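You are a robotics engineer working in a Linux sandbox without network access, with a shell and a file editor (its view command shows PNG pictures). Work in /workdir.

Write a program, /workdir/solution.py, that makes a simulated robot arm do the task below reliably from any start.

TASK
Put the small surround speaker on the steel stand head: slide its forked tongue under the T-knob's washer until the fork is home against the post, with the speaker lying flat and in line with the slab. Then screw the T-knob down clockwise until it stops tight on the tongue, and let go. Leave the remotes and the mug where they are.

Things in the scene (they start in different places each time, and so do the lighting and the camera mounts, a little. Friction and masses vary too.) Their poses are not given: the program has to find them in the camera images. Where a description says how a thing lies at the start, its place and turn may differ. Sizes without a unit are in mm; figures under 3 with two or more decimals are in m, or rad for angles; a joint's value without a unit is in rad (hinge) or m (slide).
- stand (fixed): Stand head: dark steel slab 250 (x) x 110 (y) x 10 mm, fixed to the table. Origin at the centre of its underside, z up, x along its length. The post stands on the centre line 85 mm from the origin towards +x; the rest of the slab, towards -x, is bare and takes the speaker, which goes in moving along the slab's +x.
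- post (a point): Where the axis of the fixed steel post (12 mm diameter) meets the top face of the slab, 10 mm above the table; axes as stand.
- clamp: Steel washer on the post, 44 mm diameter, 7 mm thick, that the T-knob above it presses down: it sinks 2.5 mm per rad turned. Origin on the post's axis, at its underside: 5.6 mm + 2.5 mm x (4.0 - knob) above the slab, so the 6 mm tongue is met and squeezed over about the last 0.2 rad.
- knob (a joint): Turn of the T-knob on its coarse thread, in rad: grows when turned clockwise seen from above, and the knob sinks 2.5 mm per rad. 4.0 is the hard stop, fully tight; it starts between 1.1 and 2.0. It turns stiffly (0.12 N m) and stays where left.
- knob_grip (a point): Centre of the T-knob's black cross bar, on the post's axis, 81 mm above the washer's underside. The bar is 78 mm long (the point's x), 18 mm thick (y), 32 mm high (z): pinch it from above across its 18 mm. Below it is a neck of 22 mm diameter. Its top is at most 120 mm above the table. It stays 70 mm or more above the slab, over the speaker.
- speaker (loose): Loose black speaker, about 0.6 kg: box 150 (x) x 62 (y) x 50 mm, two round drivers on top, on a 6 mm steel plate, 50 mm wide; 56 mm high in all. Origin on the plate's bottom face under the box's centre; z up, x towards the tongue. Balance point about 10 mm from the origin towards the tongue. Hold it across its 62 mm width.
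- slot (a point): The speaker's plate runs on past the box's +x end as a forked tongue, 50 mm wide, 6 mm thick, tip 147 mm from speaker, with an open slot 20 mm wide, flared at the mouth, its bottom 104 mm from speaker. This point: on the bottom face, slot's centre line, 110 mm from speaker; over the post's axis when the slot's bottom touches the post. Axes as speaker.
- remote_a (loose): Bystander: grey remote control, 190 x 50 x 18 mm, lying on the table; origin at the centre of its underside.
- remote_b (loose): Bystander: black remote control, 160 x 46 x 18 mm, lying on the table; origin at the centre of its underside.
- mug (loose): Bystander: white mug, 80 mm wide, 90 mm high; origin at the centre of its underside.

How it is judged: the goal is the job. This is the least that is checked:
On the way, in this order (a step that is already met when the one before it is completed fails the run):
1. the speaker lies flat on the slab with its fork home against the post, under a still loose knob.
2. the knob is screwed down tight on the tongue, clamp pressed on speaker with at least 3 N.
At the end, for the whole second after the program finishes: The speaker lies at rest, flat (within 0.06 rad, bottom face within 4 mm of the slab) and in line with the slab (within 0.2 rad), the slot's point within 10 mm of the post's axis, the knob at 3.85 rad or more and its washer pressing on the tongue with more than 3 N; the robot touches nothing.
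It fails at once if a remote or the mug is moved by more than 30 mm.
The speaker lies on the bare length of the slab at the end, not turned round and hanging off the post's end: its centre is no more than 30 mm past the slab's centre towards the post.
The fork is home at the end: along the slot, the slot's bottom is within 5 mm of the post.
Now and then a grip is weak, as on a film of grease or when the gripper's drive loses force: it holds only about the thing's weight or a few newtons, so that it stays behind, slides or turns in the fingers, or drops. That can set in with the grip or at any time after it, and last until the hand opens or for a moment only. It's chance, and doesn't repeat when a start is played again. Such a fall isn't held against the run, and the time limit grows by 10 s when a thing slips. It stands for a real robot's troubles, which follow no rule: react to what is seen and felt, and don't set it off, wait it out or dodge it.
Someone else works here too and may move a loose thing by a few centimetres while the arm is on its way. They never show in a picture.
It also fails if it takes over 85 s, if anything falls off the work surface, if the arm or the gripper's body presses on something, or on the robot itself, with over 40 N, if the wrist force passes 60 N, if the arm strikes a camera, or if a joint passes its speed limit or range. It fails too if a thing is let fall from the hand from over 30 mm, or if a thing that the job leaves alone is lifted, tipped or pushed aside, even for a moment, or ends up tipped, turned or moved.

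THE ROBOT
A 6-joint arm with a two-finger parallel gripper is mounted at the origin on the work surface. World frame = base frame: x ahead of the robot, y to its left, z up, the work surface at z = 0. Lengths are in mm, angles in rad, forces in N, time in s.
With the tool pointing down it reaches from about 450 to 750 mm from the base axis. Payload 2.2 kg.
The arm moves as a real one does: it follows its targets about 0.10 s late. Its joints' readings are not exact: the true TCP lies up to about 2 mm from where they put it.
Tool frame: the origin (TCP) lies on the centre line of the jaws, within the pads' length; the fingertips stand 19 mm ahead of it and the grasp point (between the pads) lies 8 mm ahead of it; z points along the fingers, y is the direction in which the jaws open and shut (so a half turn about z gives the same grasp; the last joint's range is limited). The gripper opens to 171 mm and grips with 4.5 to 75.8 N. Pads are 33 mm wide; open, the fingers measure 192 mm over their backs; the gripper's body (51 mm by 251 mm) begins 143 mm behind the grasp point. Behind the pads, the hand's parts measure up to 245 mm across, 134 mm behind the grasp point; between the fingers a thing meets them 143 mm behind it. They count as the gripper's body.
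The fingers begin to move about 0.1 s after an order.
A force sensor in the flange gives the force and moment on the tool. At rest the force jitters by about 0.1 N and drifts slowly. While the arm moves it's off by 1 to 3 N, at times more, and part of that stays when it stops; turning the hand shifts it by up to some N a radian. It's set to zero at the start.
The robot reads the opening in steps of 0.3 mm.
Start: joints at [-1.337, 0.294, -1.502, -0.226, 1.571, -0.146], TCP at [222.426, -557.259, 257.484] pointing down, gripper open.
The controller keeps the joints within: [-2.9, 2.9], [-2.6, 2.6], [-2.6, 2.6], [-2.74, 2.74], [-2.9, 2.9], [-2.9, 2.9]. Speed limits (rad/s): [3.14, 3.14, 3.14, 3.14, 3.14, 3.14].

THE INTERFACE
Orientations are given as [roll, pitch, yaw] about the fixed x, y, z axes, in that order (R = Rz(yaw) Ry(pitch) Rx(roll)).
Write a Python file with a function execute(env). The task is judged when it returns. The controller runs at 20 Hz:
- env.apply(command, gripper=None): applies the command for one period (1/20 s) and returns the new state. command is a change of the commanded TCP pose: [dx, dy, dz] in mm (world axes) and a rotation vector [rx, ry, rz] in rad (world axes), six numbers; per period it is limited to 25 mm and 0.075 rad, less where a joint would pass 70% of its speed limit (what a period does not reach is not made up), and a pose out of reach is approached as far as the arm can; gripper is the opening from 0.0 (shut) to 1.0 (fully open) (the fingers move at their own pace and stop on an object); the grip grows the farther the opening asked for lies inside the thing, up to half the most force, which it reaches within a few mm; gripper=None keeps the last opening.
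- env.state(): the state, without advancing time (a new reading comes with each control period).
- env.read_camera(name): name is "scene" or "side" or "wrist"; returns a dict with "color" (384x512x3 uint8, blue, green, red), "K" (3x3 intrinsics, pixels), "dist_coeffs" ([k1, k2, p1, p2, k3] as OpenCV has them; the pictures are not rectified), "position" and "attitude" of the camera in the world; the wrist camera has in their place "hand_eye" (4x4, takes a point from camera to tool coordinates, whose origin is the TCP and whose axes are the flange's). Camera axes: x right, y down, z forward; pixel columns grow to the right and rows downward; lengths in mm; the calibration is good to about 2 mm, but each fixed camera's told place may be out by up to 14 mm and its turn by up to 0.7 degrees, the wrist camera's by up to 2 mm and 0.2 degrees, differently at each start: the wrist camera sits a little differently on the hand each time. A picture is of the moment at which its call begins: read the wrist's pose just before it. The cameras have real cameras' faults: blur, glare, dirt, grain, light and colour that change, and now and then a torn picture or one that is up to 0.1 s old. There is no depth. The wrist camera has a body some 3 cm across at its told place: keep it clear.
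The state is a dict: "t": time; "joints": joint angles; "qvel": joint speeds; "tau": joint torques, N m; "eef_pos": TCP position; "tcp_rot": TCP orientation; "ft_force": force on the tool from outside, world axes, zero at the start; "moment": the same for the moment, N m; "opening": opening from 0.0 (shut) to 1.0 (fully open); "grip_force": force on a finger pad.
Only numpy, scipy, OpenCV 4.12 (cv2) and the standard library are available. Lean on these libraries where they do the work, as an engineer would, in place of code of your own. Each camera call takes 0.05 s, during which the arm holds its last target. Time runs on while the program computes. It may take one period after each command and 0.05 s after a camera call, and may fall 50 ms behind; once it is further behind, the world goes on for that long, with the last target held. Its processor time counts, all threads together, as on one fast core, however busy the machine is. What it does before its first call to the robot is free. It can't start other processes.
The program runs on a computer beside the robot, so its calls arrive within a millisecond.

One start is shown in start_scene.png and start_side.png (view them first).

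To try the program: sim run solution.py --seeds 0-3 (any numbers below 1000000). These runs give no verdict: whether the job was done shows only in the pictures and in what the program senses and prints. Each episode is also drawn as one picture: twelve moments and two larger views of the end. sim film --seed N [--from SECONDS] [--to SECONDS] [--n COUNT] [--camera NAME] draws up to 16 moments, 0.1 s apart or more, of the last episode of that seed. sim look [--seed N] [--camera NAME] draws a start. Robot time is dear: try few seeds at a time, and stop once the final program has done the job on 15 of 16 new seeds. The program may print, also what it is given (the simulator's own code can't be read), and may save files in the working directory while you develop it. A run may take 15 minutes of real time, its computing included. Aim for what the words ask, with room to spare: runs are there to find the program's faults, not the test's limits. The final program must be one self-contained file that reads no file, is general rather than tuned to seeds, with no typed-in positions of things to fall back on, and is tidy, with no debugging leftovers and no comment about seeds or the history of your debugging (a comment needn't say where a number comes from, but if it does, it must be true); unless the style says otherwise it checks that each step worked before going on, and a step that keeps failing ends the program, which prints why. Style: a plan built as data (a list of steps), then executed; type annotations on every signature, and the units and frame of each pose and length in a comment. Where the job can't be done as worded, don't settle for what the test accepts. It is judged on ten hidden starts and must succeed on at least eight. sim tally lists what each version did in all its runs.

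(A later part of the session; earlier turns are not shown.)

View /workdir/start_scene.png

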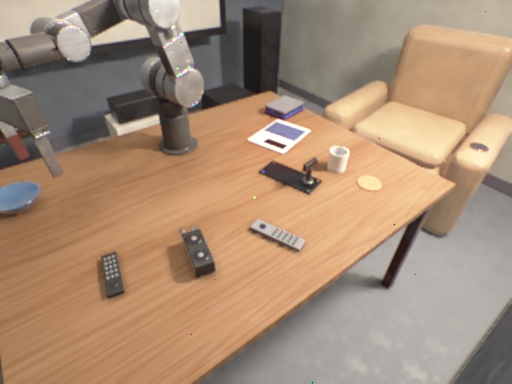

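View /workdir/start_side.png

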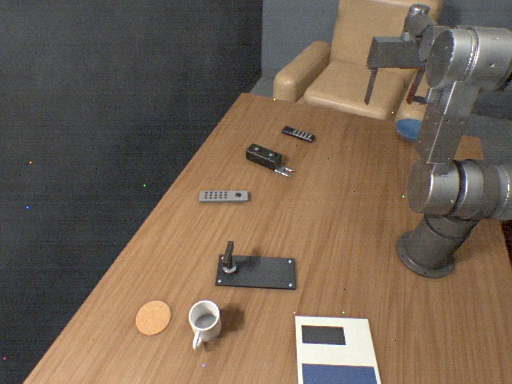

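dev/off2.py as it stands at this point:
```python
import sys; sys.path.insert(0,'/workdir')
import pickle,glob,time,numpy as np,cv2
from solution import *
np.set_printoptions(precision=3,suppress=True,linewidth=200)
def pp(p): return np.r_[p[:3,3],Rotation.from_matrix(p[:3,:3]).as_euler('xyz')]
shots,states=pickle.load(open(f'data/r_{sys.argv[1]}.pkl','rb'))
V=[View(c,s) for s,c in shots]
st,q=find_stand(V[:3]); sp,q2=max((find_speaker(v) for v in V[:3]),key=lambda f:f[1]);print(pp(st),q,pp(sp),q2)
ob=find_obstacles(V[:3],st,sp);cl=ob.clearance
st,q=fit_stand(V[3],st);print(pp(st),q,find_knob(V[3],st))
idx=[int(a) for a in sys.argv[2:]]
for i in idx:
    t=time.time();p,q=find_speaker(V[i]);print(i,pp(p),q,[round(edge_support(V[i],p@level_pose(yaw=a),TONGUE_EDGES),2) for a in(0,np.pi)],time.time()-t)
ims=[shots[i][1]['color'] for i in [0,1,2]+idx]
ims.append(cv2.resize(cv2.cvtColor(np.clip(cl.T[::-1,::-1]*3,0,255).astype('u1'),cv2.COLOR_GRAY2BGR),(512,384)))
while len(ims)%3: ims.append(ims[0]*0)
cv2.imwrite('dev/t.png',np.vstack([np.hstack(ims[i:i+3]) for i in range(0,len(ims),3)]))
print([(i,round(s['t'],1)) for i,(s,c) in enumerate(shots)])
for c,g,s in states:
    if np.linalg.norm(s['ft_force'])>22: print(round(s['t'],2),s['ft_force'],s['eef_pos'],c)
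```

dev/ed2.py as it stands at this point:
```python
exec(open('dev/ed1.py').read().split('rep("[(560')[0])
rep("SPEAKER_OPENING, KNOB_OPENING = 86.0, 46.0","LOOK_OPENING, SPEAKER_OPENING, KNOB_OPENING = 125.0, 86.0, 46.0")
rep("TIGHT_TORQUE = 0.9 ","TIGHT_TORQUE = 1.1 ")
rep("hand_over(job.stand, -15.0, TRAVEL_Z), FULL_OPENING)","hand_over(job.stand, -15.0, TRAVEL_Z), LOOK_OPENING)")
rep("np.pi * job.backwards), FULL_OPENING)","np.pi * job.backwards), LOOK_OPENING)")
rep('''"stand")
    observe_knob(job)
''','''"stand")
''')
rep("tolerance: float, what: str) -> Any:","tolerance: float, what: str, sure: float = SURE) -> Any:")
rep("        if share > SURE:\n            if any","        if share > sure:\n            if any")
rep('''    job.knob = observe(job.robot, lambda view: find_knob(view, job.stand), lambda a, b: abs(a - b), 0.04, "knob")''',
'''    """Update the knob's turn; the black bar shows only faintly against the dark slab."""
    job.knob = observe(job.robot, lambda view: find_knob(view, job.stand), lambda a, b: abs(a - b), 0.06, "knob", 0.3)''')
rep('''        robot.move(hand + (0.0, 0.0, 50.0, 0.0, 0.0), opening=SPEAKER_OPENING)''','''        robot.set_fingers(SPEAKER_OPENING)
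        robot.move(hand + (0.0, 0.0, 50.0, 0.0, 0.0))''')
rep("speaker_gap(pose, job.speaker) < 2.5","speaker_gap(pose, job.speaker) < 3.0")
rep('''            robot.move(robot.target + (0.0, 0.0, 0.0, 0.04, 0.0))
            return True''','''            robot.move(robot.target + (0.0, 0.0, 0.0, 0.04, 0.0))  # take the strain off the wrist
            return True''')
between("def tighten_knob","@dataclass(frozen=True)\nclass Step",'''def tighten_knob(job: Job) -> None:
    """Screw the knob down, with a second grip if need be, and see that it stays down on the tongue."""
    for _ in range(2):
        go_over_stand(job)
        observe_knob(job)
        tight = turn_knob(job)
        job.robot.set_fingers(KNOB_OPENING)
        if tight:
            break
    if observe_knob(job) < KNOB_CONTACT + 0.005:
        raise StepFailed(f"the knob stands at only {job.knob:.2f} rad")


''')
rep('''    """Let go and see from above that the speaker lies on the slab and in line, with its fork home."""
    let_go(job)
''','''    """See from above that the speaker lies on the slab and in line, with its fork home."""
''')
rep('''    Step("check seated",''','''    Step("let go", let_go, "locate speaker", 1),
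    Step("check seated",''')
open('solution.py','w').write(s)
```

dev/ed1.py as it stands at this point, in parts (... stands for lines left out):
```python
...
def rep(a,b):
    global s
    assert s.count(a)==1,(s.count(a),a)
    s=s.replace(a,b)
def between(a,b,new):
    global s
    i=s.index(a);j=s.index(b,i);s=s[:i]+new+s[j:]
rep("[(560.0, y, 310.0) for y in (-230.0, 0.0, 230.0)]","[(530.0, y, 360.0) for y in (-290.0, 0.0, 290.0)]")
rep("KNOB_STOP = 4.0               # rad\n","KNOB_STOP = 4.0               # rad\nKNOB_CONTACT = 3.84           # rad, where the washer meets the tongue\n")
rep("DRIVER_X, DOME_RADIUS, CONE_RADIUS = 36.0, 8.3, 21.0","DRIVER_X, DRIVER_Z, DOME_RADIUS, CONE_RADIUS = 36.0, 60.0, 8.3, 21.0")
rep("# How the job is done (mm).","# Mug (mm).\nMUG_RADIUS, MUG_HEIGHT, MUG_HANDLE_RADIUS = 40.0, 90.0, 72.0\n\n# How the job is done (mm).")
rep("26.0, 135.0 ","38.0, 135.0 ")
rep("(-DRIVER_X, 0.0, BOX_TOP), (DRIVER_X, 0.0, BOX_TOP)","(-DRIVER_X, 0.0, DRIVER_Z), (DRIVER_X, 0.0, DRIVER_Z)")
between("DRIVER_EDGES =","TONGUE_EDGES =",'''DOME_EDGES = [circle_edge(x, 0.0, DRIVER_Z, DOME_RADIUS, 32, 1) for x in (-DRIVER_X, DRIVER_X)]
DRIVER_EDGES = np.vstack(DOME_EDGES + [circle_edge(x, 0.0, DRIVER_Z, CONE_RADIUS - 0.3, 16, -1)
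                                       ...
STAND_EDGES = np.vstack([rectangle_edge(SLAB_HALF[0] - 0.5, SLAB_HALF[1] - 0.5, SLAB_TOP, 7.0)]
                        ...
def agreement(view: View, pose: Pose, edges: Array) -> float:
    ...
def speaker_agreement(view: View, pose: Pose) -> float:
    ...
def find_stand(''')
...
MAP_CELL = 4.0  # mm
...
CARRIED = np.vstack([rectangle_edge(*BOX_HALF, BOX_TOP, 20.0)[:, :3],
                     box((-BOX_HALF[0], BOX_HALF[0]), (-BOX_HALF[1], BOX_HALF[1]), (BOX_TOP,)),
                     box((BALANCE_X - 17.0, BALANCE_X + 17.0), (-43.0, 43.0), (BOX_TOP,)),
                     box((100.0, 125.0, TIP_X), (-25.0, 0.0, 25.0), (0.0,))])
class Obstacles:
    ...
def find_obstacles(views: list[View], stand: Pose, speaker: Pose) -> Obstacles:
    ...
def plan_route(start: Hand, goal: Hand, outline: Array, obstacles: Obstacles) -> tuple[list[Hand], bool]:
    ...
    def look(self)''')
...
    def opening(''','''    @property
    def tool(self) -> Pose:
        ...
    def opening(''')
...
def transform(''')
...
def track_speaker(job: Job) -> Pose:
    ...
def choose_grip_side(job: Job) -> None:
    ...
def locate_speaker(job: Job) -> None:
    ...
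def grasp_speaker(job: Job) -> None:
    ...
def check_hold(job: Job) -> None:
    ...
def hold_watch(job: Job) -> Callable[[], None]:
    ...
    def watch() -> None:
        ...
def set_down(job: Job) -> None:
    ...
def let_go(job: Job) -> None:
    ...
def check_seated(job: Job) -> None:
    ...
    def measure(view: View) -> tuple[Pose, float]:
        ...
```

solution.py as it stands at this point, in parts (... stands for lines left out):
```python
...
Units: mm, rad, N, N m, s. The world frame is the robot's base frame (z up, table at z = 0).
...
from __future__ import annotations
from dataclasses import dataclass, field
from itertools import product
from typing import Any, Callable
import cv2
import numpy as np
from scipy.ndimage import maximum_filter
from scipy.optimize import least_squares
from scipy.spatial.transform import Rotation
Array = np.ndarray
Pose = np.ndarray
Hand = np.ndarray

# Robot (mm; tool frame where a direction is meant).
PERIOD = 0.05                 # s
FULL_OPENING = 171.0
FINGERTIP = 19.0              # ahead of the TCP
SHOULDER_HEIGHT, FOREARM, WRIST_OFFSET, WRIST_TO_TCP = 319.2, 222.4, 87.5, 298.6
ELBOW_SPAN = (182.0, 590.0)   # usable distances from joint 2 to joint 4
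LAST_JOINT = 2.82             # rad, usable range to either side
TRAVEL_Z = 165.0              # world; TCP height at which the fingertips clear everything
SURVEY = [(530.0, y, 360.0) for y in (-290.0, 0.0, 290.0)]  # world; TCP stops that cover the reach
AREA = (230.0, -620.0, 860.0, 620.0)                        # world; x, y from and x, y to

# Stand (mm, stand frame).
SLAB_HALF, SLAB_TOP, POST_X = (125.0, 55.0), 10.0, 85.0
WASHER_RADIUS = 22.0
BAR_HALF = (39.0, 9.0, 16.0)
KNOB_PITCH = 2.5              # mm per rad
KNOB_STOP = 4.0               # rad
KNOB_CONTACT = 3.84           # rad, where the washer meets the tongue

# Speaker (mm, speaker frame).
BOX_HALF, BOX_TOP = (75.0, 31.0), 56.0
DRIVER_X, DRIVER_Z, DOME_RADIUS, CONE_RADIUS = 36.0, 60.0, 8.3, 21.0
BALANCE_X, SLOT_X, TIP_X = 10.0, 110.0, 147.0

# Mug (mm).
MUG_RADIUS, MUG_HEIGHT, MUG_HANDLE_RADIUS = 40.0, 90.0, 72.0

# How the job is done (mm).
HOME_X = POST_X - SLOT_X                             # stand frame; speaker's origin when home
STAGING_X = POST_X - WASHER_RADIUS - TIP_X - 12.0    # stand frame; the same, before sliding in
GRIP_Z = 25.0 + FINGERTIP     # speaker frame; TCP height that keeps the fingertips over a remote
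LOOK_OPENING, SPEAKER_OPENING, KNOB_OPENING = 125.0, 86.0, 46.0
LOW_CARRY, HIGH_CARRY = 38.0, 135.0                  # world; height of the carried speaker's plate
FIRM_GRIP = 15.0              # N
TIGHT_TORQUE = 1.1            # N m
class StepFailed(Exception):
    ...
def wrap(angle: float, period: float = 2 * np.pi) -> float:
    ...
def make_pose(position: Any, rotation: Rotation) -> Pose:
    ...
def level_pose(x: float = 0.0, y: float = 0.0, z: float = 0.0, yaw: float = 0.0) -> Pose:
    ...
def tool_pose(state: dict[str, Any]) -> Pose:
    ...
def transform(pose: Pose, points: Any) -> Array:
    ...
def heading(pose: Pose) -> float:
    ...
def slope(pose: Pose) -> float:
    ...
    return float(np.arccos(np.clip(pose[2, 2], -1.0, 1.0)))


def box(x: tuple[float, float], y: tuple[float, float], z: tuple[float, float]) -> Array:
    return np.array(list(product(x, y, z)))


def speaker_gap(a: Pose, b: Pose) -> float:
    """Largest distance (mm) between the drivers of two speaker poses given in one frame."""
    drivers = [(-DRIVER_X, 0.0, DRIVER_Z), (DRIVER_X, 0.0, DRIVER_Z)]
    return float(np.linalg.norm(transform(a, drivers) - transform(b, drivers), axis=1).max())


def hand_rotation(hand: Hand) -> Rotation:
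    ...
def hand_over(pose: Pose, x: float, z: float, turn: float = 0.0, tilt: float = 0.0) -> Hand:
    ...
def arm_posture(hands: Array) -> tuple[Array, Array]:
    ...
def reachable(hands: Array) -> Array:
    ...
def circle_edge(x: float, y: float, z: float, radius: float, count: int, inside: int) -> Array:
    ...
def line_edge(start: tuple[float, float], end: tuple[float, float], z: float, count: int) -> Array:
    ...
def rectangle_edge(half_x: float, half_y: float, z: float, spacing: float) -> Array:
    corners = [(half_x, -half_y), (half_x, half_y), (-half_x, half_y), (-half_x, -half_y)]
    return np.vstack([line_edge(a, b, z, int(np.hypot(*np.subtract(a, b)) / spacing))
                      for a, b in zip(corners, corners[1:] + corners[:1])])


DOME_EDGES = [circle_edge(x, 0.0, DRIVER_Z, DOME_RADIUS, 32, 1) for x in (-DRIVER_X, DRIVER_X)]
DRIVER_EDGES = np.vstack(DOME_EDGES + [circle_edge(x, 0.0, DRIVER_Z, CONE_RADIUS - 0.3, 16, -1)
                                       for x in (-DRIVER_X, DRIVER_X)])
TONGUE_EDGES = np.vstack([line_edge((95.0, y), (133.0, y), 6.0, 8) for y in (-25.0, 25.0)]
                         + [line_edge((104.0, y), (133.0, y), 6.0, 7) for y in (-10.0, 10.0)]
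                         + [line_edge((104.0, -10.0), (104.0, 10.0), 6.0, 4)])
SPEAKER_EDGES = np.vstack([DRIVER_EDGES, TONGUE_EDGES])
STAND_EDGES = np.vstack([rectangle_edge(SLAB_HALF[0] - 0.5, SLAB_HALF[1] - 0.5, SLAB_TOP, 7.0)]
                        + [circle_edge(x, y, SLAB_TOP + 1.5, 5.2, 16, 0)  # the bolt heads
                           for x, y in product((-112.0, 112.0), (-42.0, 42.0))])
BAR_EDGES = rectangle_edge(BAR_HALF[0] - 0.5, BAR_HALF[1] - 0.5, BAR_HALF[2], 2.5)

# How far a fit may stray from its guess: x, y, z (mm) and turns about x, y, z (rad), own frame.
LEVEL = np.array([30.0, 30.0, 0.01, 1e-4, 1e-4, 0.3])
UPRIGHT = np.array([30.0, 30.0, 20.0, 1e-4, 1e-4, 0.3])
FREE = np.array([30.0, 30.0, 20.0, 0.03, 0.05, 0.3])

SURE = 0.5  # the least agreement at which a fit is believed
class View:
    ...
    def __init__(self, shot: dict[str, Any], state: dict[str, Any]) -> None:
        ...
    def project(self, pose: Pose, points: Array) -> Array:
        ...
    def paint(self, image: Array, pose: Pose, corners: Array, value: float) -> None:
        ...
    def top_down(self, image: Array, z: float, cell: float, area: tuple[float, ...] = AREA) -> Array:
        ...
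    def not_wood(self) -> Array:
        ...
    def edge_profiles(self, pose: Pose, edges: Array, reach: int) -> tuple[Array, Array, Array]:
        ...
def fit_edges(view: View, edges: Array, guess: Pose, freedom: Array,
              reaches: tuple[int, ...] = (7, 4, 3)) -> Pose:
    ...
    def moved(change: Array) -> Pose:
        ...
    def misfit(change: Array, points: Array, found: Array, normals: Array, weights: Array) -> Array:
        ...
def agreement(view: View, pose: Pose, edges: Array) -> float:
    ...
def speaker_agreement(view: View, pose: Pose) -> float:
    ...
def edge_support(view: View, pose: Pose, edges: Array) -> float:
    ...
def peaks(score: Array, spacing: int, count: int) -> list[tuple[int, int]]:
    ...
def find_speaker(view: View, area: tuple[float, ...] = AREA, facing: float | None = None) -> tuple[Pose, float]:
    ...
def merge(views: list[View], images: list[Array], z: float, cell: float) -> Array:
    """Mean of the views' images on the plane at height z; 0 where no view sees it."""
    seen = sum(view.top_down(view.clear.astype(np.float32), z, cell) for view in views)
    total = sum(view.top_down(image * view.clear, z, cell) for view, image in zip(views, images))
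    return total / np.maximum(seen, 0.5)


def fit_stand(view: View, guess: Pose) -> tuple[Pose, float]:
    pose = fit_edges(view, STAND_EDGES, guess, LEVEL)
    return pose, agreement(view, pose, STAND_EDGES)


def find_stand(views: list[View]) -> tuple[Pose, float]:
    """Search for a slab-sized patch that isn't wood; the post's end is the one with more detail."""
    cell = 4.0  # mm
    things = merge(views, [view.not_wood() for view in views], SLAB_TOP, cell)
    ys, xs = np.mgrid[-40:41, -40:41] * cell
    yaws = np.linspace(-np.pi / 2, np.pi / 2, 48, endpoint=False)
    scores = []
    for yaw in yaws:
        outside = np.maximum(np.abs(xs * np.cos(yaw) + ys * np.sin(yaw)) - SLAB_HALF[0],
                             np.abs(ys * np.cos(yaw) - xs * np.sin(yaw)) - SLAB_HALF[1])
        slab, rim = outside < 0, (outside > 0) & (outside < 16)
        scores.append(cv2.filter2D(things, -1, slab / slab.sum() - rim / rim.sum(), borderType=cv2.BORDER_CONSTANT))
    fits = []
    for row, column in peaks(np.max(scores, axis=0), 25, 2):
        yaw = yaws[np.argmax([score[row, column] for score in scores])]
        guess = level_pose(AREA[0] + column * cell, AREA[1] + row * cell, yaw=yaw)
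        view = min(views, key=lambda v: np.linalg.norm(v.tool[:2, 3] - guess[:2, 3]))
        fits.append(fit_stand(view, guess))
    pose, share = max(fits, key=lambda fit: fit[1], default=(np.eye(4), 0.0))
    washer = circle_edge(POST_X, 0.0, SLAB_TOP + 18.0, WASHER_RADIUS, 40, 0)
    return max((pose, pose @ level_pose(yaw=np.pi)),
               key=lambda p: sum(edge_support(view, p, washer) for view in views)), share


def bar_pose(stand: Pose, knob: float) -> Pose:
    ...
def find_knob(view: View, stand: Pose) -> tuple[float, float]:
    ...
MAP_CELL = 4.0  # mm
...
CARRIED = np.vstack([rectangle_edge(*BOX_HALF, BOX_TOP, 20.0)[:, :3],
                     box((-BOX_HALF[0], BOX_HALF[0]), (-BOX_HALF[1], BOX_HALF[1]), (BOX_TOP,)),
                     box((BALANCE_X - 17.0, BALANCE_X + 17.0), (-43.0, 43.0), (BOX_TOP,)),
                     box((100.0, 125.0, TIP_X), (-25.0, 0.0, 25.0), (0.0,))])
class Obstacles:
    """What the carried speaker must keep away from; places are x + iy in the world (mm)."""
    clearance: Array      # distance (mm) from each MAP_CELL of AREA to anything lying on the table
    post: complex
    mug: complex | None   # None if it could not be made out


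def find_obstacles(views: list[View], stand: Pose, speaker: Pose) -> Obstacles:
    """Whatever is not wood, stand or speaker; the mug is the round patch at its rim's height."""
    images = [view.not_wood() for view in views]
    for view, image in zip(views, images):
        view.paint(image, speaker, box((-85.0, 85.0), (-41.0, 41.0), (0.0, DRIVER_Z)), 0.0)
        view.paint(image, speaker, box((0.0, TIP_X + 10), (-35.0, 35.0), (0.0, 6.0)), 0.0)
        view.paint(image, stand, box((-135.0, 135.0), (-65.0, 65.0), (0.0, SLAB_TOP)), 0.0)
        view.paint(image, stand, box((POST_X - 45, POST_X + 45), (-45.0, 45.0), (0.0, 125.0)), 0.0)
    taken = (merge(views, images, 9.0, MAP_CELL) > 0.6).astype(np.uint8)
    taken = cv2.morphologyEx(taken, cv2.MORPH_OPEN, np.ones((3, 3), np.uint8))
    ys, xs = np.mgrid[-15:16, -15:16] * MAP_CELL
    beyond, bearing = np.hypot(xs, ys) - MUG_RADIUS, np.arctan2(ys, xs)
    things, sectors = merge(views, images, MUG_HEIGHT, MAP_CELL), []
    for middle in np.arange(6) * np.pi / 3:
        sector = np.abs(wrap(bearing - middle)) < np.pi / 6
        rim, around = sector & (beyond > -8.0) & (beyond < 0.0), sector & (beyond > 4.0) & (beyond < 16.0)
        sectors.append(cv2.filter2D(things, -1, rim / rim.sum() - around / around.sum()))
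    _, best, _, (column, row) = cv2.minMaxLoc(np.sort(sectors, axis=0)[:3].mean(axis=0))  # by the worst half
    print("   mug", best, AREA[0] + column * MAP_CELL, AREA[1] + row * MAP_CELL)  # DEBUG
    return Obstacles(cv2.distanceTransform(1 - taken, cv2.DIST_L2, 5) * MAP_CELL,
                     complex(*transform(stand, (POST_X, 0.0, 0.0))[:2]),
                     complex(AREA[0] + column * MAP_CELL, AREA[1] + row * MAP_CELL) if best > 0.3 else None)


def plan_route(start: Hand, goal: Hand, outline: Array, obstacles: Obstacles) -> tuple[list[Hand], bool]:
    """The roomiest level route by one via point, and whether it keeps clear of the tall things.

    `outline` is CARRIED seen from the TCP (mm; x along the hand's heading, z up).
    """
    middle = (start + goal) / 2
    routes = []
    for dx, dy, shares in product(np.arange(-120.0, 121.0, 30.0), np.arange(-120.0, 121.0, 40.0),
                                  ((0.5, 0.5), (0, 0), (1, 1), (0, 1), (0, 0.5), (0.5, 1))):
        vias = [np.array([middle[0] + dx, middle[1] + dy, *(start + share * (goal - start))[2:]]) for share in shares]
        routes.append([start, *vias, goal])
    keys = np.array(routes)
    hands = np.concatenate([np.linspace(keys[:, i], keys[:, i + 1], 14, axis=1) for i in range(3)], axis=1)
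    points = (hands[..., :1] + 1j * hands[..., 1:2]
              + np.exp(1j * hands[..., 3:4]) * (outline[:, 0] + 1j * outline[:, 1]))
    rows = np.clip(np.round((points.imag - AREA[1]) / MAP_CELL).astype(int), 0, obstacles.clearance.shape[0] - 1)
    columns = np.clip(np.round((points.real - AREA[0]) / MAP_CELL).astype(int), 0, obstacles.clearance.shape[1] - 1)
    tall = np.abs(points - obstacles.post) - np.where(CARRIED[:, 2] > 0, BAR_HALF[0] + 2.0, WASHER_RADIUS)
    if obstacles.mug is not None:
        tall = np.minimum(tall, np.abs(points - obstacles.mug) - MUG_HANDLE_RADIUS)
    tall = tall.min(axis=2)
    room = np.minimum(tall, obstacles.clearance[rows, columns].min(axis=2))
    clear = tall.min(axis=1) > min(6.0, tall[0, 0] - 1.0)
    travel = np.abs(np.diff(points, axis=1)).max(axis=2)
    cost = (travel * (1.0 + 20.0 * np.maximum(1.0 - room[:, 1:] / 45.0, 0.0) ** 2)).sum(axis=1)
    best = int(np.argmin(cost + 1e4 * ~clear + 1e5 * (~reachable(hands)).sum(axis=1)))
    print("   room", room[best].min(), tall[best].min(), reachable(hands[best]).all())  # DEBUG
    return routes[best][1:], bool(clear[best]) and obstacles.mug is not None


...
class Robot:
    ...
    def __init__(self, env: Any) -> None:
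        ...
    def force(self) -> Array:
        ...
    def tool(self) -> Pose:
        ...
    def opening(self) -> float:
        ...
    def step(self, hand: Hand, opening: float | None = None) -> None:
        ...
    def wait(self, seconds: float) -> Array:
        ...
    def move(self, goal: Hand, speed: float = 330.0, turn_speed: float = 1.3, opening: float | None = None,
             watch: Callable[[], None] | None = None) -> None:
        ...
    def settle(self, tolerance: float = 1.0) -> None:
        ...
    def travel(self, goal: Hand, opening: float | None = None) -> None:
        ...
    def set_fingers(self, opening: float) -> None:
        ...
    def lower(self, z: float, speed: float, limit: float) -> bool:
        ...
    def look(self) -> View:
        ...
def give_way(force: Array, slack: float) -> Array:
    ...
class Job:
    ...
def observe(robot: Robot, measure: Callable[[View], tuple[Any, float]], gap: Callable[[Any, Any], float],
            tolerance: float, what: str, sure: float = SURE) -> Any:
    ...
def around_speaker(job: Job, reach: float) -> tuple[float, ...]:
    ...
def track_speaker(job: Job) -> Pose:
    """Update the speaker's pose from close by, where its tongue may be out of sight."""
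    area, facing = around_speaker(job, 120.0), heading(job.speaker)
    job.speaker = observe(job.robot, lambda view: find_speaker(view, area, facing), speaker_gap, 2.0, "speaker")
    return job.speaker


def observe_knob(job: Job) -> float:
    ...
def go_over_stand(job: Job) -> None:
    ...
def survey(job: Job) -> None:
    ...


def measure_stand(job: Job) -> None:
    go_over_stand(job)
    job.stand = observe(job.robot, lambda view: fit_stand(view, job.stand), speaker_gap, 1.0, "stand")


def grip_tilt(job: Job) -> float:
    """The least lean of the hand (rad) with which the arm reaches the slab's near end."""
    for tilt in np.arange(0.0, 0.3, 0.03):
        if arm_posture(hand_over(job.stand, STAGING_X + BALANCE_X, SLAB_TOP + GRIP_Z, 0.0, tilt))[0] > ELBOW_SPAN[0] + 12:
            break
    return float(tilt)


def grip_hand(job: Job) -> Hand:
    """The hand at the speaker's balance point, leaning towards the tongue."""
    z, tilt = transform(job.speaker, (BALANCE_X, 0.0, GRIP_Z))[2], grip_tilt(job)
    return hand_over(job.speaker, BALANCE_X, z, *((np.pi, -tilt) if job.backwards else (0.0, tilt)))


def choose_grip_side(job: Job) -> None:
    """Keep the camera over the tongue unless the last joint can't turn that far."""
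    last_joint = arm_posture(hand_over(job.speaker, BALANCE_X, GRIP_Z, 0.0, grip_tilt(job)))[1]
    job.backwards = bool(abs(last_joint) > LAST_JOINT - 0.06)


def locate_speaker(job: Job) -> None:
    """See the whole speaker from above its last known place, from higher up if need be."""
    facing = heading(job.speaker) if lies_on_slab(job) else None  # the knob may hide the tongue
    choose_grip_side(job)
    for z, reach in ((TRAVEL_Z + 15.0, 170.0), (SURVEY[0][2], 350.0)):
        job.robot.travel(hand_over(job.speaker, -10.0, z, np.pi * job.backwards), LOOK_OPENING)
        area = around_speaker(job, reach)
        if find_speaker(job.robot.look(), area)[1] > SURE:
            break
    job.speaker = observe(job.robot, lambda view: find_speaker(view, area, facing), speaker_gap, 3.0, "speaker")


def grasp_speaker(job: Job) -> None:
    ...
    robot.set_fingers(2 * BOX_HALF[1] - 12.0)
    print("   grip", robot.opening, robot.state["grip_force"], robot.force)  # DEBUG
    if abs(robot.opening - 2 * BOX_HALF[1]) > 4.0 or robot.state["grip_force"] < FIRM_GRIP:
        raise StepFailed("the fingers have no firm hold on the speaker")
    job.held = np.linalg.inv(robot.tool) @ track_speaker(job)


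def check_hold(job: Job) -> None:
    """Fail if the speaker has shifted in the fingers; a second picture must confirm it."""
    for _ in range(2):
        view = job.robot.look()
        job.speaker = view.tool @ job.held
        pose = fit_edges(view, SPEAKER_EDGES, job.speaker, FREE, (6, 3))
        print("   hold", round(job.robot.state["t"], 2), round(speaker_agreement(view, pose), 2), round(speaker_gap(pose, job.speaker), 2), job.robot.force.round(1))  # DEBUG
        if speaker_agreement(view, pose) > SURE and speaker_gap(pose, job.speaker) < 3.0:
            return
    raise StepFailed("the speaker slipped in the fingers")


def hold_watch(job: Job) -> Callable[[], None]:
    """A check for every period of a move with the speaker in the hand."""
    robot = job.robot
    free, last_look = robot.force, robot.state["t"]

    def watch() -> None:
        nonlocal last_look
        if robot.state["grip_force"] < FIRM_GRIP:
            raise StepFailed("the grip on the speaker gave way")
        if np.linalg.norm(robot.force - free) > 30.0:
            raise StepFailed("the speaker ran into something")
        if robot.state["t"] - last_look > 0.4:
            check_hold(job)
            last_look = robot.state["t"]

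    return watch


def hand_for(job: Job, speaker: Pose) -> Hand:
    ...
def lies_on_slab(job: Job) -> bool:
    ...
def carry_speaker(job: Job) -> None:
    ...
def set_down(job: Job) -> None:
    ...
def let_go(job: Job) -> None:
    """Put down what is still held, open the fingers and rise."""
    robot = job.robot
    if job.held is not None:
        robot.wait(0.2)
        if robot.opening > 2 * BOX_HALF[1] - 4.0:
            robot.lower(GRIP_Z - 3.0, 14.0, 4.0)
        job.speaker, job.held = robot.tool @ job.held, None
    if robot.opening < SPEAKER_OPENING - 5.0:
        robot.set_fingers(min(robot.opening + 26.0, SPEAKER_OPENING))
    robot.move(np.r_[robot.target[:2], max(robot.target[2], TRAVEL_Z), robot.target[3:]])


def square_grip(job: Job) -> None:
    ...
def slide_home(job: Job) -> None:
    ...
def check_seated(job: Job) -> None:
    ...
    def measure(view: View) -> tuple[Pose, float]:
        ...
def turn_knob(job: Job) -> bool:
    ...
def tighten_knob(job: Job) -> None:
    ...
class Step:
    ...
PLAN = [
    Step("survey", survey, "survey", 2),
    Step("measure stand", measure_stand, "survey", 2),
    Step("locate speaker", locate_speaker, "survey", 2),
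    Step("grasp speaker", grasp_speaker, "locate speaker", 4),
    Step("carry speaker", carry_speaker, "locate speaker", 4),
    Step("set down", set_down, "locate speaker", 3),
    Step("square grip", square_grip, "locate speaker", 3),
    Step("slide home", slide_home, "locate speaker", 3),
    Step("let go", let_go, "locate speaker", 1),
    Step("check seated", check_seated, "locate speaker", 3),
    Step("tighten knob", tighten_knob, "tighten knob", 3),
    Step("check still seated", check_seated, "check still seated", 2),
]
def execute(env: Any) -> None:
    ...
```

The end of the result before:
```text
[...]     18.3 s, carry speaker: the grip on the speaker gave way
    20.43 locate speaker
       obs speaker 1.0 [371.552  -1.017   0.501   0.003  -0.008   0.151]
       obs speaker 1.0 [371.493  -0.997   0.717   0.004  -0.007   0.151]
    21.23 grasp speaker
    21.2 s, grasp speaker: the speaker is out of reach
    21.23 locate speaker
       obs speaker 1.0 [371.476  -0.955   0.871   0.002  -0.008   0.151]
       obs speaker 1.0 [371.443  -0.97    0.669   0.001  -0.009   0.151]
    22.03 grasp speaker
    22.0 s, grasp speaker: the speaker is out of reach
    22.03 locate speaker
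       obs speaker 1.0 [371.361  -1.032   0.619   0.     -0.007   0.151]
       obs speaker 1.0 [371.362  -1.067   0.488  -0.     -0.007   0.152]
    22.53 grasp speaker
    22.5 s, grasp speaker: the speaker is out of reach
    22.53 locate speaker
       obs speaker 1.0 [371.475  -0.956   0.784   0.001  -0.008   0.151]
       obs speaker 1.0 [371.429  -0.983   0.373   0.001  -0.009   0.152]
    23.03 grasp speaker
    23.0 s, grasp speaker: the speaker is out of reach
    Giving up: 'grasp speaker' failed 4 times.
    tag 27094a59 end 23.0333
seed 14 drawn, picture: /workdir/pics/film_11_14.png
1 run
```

```bash
cd /workdir; grep -E "^seed| hold" dev/log.txt | awk '/seed/{print} /hold/{printf "%s:%s/%s ", $2,$3,$4}'; echo; python3 dev/off2.py a3354743 >/dev/null; python3 - <<'E'
import sys; sys.path.insert(0,'/workdir')
import pickle
from solution import *
np.set_printoptions(precision=3,suppress=True,linewidth=200)
for tag,t0,t1 in(('a3354743',15.7,18.1),('a9c61bda',15.1,16.8)):
  shots,states=pickle.load(open(f'data/r_{tag}.pkl','rb'));held=None
  for s,c in shots:
    if t0<s['t']<t1:
        v=View(c,s)
        if held is None: held=np.linalg.inv(v.tool)@find_speaker(v)[0]
        p=fit_edges(v,SPEAKER_EDGES,v.tool@held,FREE,(6,3));d=np.linalg.inv(v.tool@held)@p
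        print(round(s['t'],2),d[:3,3],Rotation.from_matrix(d[:3,:3]).as_rotvec(),v.project(p,np.array([[36,0,60],[-36,0,60.]])).ravel())
  for c,g,s in states:
    if t1-1<s['t']<t1: print('   ',round(s['t'],2),s['ft_force'],s['moment'],round(s['grip_force'],1),s['eef_pos'])
E
python3 dev/off2.py 27094a59 21 22 | head -3
```

View /workdir/dev/t.png

```text
seed 17: ran (56.93 s, 0.42 s of it while the program computed)
16.41:1.0/0.14 16.56:1.0/0.12 16.91:1.0/0.14 17.41:1.0/0.83 17.91:1.0/3.2 17.96:1.0/3.6 30.96:1.0/0.07 31.06:1.0/0.13 31.46:1.0/0.12 31.96:1.0/0.18 32.46:1.0/0.43 32.96:1.0/0.13 33.46:1.0/0.55 33.96:1.0/0.63 34.46:1.0/0.5 34.96:1.0/0.4 35.46:1.0/0.38 35.91:1.0/0.18 36.86:1.0/0.33 seed 17 drawn, picture: /workdir/pics/film_10_17.png
seed 14: ran (24.38 s, 0.38 s of it while the program computed)
15.58:1.0/0.18 15.78:1.0/0.35 16.03:1.0/0.35 16.53:1.0/0.33 17.03:1.0/0.11 17.53:1.0/0.32 18.03:1.0/0.15 seed 14 drawn, picture: /workdir/pics/film_11_14.png

15.81 [ 0.002 -0.486 -0.069] [-0.008  0.    -0.   ] [220.726 278.173 218.028 166.348]
15.86 [ 0.047 -0.26  -0.024] [-0.004 -0.001  0.   ] [220.729 278.207 218.039 166.313]
16.36 [-0.103 -0.285 -0.036] [-0.005  0.002 -0.   ] [220.75  278.17  218.048 166.41 ]
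16.51 [ 0.323 -0.51  -0.362] [-0.008 -0.003  0.001] [220.77  278.201 218.053 166.407]
16.86 [ 0.061 -0.551 -0.135] [-0.009  0.     0.   ] [220.754 278.205 218.019 166.423]
17.36 [ 1.773 -0.952 -1.501] [-0.014 -0.023  0.003] [220.86  278.231 218.047 166.347]
17.86 [ 2.345 -0.693 -2.044] [-0.008 -0.03   0.005] [220.875 278.243 217.985 166.438]
17.91 [ 2.553 -0.553 -2.318] [-0.006 -0.032  0.006] [220.925 278.189 218.003 166.449]
    17.11 [-1.001 -0.232 -5.96 ] [ 0.061 -0.111 -0.042] 37.9 [465.815 235.959  80.424]
    17.16 [-1.48  -0.495 -5.777] [ 0.09  -0.056 -0.029] 37.9 [465.23  233.336  80.425]
    17.21 [-1.921  0.368 -6.636] [ 0.125 -0.032 -0.028] 37.9 [464.558 230.462  80.371]
    17.26 [-0.975  0.102 -6.291] [ 0.089 -0.048 -0.028] 37.9 [463.938 227.24   80.373]
    17.31 [-1.472 -0.266 -6.034] [ 0.091 -0.059 -0.025] 37.9 [463.371 223.824  80.475]
    17.36 [-1.276 -0.018 -6.15 ] [ 0.096 -0.045 -0.029] 37.9 [462.705 220.219  80.543]
    17.46 [-1.491 -3.02  -6.441] [-0.403 -0.026 -0.027] 37.9 [461.344 212.812  80.436]
    17.51 [-1.092  2.136 -6.237] [ 0.398  0.001 -0.   ] 37.9 [460.818 211.507  80.573]
    17.56 [-1.322  2.248 -5.991] [ 0.352 -0.074 -0.038] 37.9 [460.367 208.469  80.824]
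    17.61 [-1.598 -0.599 -5.436] [-0.045 -0.139 -0.041] 37.9 [459.781 203.556  80.834]
    17.66 [-1.459  0.917 -6.831] [ 0.05  -0.03  -0.038] 37.9 [458.643 198.939  80.718]
    17.71 [-1.959  1.041 -5.188] [ 0.102  0.008 -0.023] 37.9 [457.505 194.099  80.647]
    17.76 [-0.469  0.189 -5.843] [ 0.045 -0.023 -0.007] 37.9 [456.631 188.928  80.753]
    17.81 [ 0.239  0.098 -5.811] [ 0.072 -0.031 -0.017] 37.9 [455.723 183.725  80.879]
    17.86 [-0.982  1.149 -5.856] [ 0.061 -0.039 -0.028] 37.9 [454.676 178.389  80.906]
    18.01 [-0.869 -1.182 -6.522] [-0.189  0.101 -0.036] 37.9 [452.34  166.99   80.792]
    18.06 [ 0.12   0.738 -6.368] [ 0.151 -0.021 -0.015] 37.9 [452.536 167.778  81.064]
15.15 [0.024 0.075 0.04 ] [ 0.001  0.    -0.001] [219.06  208.415 223.466 304.324]
15.2 [ 0.001  0.083 -0.526] [ 0.001 -0.003 -0.   ] [219.09  208.417 223.534 303.88 ]
15.66 [ 0.075  0.224 -0.352] [ 0.003 -0.003 -0.002] [219.121 208.411 223.37  303.966]
15.86 [ 0.147  0.365 -0.36 ] [ 0.006 -0.004 -0.002] [219.176 208.455 223.45  303.917]
16.11 [ 0.     0.241 -0.181] [ 0.004 -0.001 -0.001] [219.092 208.457 223.453 304.173]
16.61 [ 1.121  0.277 -3.177] [ 0.004 -0.002 -0.003] [219.505 204.686 223.611 299.865]
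16.66 [ 0.722  0.09  -3.619] [-0.     0.001 -0.001] [219.394 204.647 223.657 299.794]
    15.81 [ 6.611 -0.951 -4.231] [-0.513 -0.168 -0.125] 37.9 [475.99  -62.72   75.898]
    15.86 [ 3.39  -1.45  -6.066] [-0.663  0.435 -0.023] 37.9 [474.455 -62.359  77.18 ]
    15.96 [ 4.797 -1.15  -4.204] [-0.484  0.179 -0.055] 37.9 [475.029 -62.134  80.949]
    16.01 [ 5.317 -1.97  -4.205] [-0.63   0.035 -0.099] 37.9 [475.785 -62.643  81.849]
    16.06 [ 4.267 -0.819 -4.872] [-0.536  0.118 -0.085] 37.9 [475.272 -62.219  81.408]
    16.11 [ 4.096 -1.132 -6.333] [-0.587  0.282 -0.054] 37.9 [474.101 -61.433  80.591]
    16.21 [ 4.498 -0.424 -5.757] [-0.429  0.218 -0.054] 37.9 [472.798 -59.282  80.894]
    16.26 [ 5.273 -1.748 -5.239] [-0.622  0.069 -0.09 ] 37.9 [472.292 -58.625  81.193]
    16.31 [ 4.395 -2.064 -4.924] [-0.701  0.104 -0.077] 37.9 [471.051 -57.235  81.355]
    16.36 [ 4.321 -1.6   -4.825] [-0.527  0.116 -0.057] 37.9 [469.178 -54.773  81.318]
    16.41 [ 4.353 -1.911 -4.014] [-0.392  0.123 -0.048] 37.9 [467.045 -52.107  81.365]
    16.46 [ 3.2   -1.823 -5.458] [-0.735  0.176 -0.04 ] 37.9 [464.33  -49.638  81.237]
    16.51 [ 3.781 -1.334 -4.748] [-0.666  0.137 -0.037] 37.9 [461.535 -46.517  81.201]
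    16.56 [ 4.342 -1.044 -4.515] [-0.544  0.06  -0.047] 37.9 [458.814 -42.981  81.413]
    16.61 [ 4.541 -1.026 -5.186] [-0.597  0.039 -0.034] 37.9 [455.702 -39.466  81.501]
    16.76 [ 2.376  0.955 -5.628] [-0.34   0.154  0.01 ] 37.9 [449.241 -31.312  81.913]
[443.44  178.199  -0.      0.     -0.      0.213] 0.8333333333333334 [ 529.583 -290.199    0.031    0.001   -0.008    0.175] 1.0
   mug 0.3119485080242157 298.0 528.0
[443.727 177.268  -0.      0.     -0.      0.211] 0.9207317073170732 (np.float64(1.6191660020458478), 0.7222222222222222)
```

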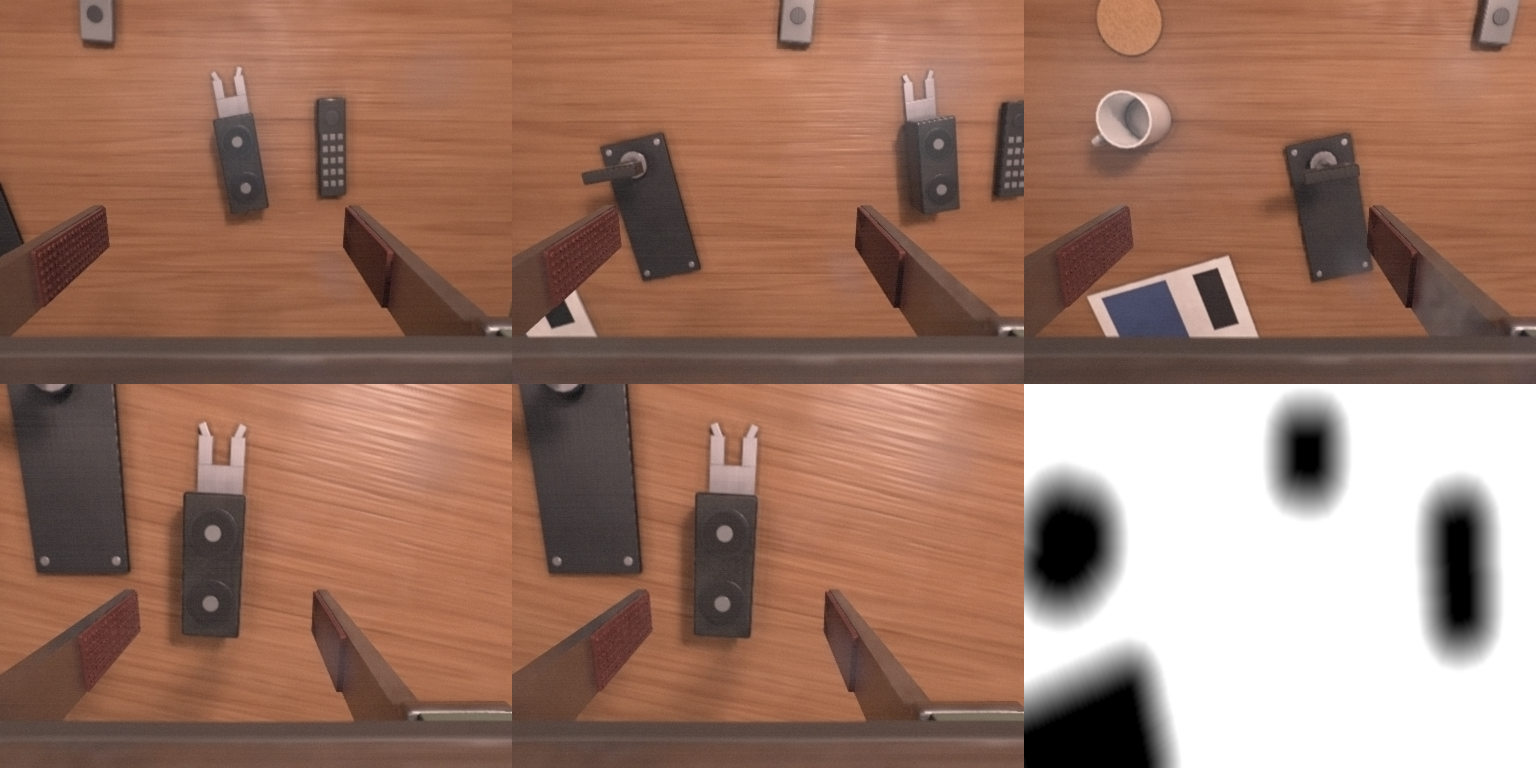

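```bash
cd /workdir; cat > dev/ed3.py <<'E'
exec(open('dev/ed1.py').read().split('rep("[(560')[0])
between("    ys, xs = np.mgrid[-15:16","def plan_route",'''    return Obstacles(cv2.distanceTransform(1 - taken, cv2.DIST_L2, 5) * MAP_CELL,
                     complex(*transform(stand, (POST_X, 0.0, 0.0))[:2]), find_mug(views, images))


''')
rep('''"""Whatever is not wood, stand or speaker; the mug is the round patch at its rim's height."""''','''"""Map whatever is not wood, stand or speaker."""''')
rep("def find_obstacles",'''def find_mug(views: list[View], images: list[Array]) -> complex | None:
    """Try the mug's rim on the round patches in `images`, which show each view's unknown things."""
    radius = np.hypot(*np.mgrid[-15:16, -15:16]) * MAP_CELL
    disc, around = radius < MUG_RADIUS, (radius > MUG_RADIUS) & (radius < 60.0)
    score = cv2.filter2D(merge(views, images, MUG_HEIGHT, MAP_CELL), -1, disc / disc.sum() - around / around.sum())
    best, place = SURE, None
    for row, column in peaks(score, 15, 5):
        guess = level_pose(AREA[0] + column * MAP_CELL, AREA[1] + row * MAP_CELL)
        view = nearest_view(views, guess)
        pose = fit_edges(view, MUG_EDGES, guess, LEVEL, (9, 6, 3))
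        share = agreement(view, pose, MUG_EDGES)
        print("   mug", round(score[row, column], 2), round(share, 2), pose[:2, 3])  # DEBUG
        if share > best:
            best, place = share, complex(*pose[:2, 3])
    return place


def find_obstacles''')
rep("        view = min(views, key=lambda v: np.linalg.norm(v.tool[:2, 3] - guess[:2, 3]))\n        fits.append(fit_stand(view, guess))","        fits.append(fit_stand(nearest_view(views, guess), guess))")
rep("def fit_stand(",'''def nearest_view(views: list[View], pose: Pose) -> View:
    return min(views, key=lambda view: np.linalg.norm(view.tool[:2, 3] - pose[:2, 3]))


def fit_stand(''')
rep("BAR_EDGES =","MUG_EDGES = np.vstack([circle_edge(0.0, 0.0, MUG_HEIGHT, MUG_RADIUS, 40, 1),\n                       circle_edge(0.0, 0.0, MUG_HEIGHT, MUG_RADIUS - 5.0, 40, -1)])\nBAR_EDGES =")
between("def grip_tilt","def locate_speaker",'''def grip_tilt(job: Job) -> float:
    """The least lean (rad, towards the tongue) that reaches the speaker and the slab's near end."""

    def strain(tilt: float) -> float:
        hands = np.array([hand_over(job.stand, STAGING_X + BALANCE_X, SLAB_TOP + GRIP_Z, 0.0, tilt),
                          hand_over(job.speaker, BALANCE_X, GRIP_Z, 0.0, tilt)])
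        return abs(tilt) + np.maximum(EASY_SPAN - arm_posture(hands)[0], 0.0).max()

    return float(min(np.arange(-5, 14) * 0.03, key=strain))


def grip_hand(job: Job) -> Hand:
    """The hand at the speaker's balance point."""
    z, tilt = transform(job.speaker, (BALANCE_X, 0.0, GRIP_Z))[2], grip_tilt(job)
    return hand_over(job.speaker, BALANCE_X, z, *((np.pi, -tilt) if job.backwards else (0.0, tilt)))


def choose_grip_side(job: Job) -> None:
    """Keep the camera over the tongue unless the last joint can't turn that far."""
    last_joint = arm_posture(hand_over(job.speaker, BALANCE_X, GRIP_Z, 0.0, grip_tilt(job)))[1]
    job.backwards = bool(abs(last_joint) > LAST_JOINT - 0.06)


''')
rep("LAST_JOINT = ","EASY_SPAN = 196.0             # the least such distance that leaves room for corrections\nLAST_JOINT = ")
rep("    cost = (travel * (1.0 + 20.0 * np.maximum(1.0 - room[:, 1:] / 45.0, 0.0) ** 2)).sum(axis=1)\n",
"""    unease = 20.0 * np.maximum(1.0 - room / 45.0, 0.0) ** 2 + 0.5 * np.maximum(EASY_SPAN - arm_posture(hands)[0], 0.0)
    cost = (travel * (1.0 + unease[:, 1:])).sum(axis=1)
""")
between("def check_hold","def hold_watch",'''def check_hold(job: Job) -> None:
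    """Fail if the drivers have shifted in the picture; a second picture must confirm it."""
    for _ in range(2):
        view = job.robot.look()
        job.speaker = view.tool @ job.held
        pose = fit_edges(view, DRIVER_EDGES, job.speaker, UPRIGHT, (6, 3))
        shift = np.linalg.norm(view.project(pose, DRIVERS) - view.project(job.speaker, DRIVERS), axis=1).max()  # px
        print("   hold", round(job.robot.state["t"], 2), round(speaker_agreement(view, pose), 2), round(shift, 2), job.robot.force.round(1))  # DEBUG
        if speaker_agreement(view, pose) > SURE and shift < 3.0:
            return
    raise StepFailed("the speaker slipped in the fingers")


''')
rep('''    """Largest distance (mm) between the drivers of two speaker poses given in one frame."""
    drivers = [(-DRIVER_X, 0.0, DRIVER_Z), (DRIVER_X, 0.0, DRIVER_Z)]
    return float(np.linalg.norm(transform(a, drivers) - transform(b, drivers), axis=1).max())''','''    """How far (mm) two poses of a thing differ, taken at the points where the speaker has its drivers."""
    return float(np.linalg.norm(transform(a, DRIVERS) - transform(b, DRIVERS), axis=1).max())''')
s=s.replace("speaker_gap","pose_gap")
rep("BALANCE_X, SLOT_X","DRIVERS = np.array([(-DRIVER_X, 0.0, DRIVER_Z), (DRIVER_X, 0.0, DRIVER_Z)])\nBALANCE_X, SLOT_X")
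rep('''        if robot.opening > 2 * BOX_HALF[1] - 4.0:
            robot.lower(GRIP_Z - 3.0, 14.0, 4.0)''','''        if robot.opening > 2 * BOX_HALF[1] - 4.0:
            aloft = (robot.tool @ job.held)[2, 3] > SLAB_TOP + 4.0
            robot.lower(GRIP_Z - 3.0, 14.0 if aloft else 5.0, 3.5)''')
open('solution.py','w').write(s)
E
python3 dev/ed3.py; for f in data/r_*; do t=${f#data/r_}; echo $t; python3 dev/off2.py ${t%.pkl} | grep -E "mug|Error"; done
```

```text
27094a59.pkl
   mug 0.6 0.14 [298. 532.]
   mug 0.53 0.21 [595.522 457.605]
   mug 0.45 0.12 [352.854 366.829]
   mug 0.41 0.2 [ 592.405 -428.192]
   mug 0.4 0.12 [304.82  353.719]
66097129.pkl
   mug 0.73 0.82 [557.426 488.023]
   mug 0.61 0.12 [298. 532.]
   mug 0.45 0.15 [350.57  367.523]
   mug 0.41 0.15 [ 642.515 -402.013]
   mug 0.4 0.11 [304.938 349.932]
97cce0c9.pkl
   mug 0.67 0.3 [358.485 351.796]
   mug 0.62 0.35 [511.618 509.708]
   mug 0.46 0.06 [ 640.444 -450.481]
   mug 0.45 0.24 [ 574.099 -455.716]
   mug 0.37 0.01 [554. 400.]
a3354743.pkl
   mug 0.89 1.0 [452.921 446.7  ]
   mug 0.58 0.14 [298. 532.]
   mug 0.45 0.21 [350.45  362.877]
   mug 0.42 0.09 [ 593.461 -443.006]
   mug 0.41 0.19 [ 526.649 -445.798]
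a9c61bda.pkl
   mug 0.74 0.84 [521.254 463.034]
   mug 0.6 0.11 [298. 536.]
   mug 0.46 0.07 [ 566.945 -450.899]
   mug 0.45 0.1 [354.246 368.955]
   mug 0.4 0.1 [303.061 353.431]
```

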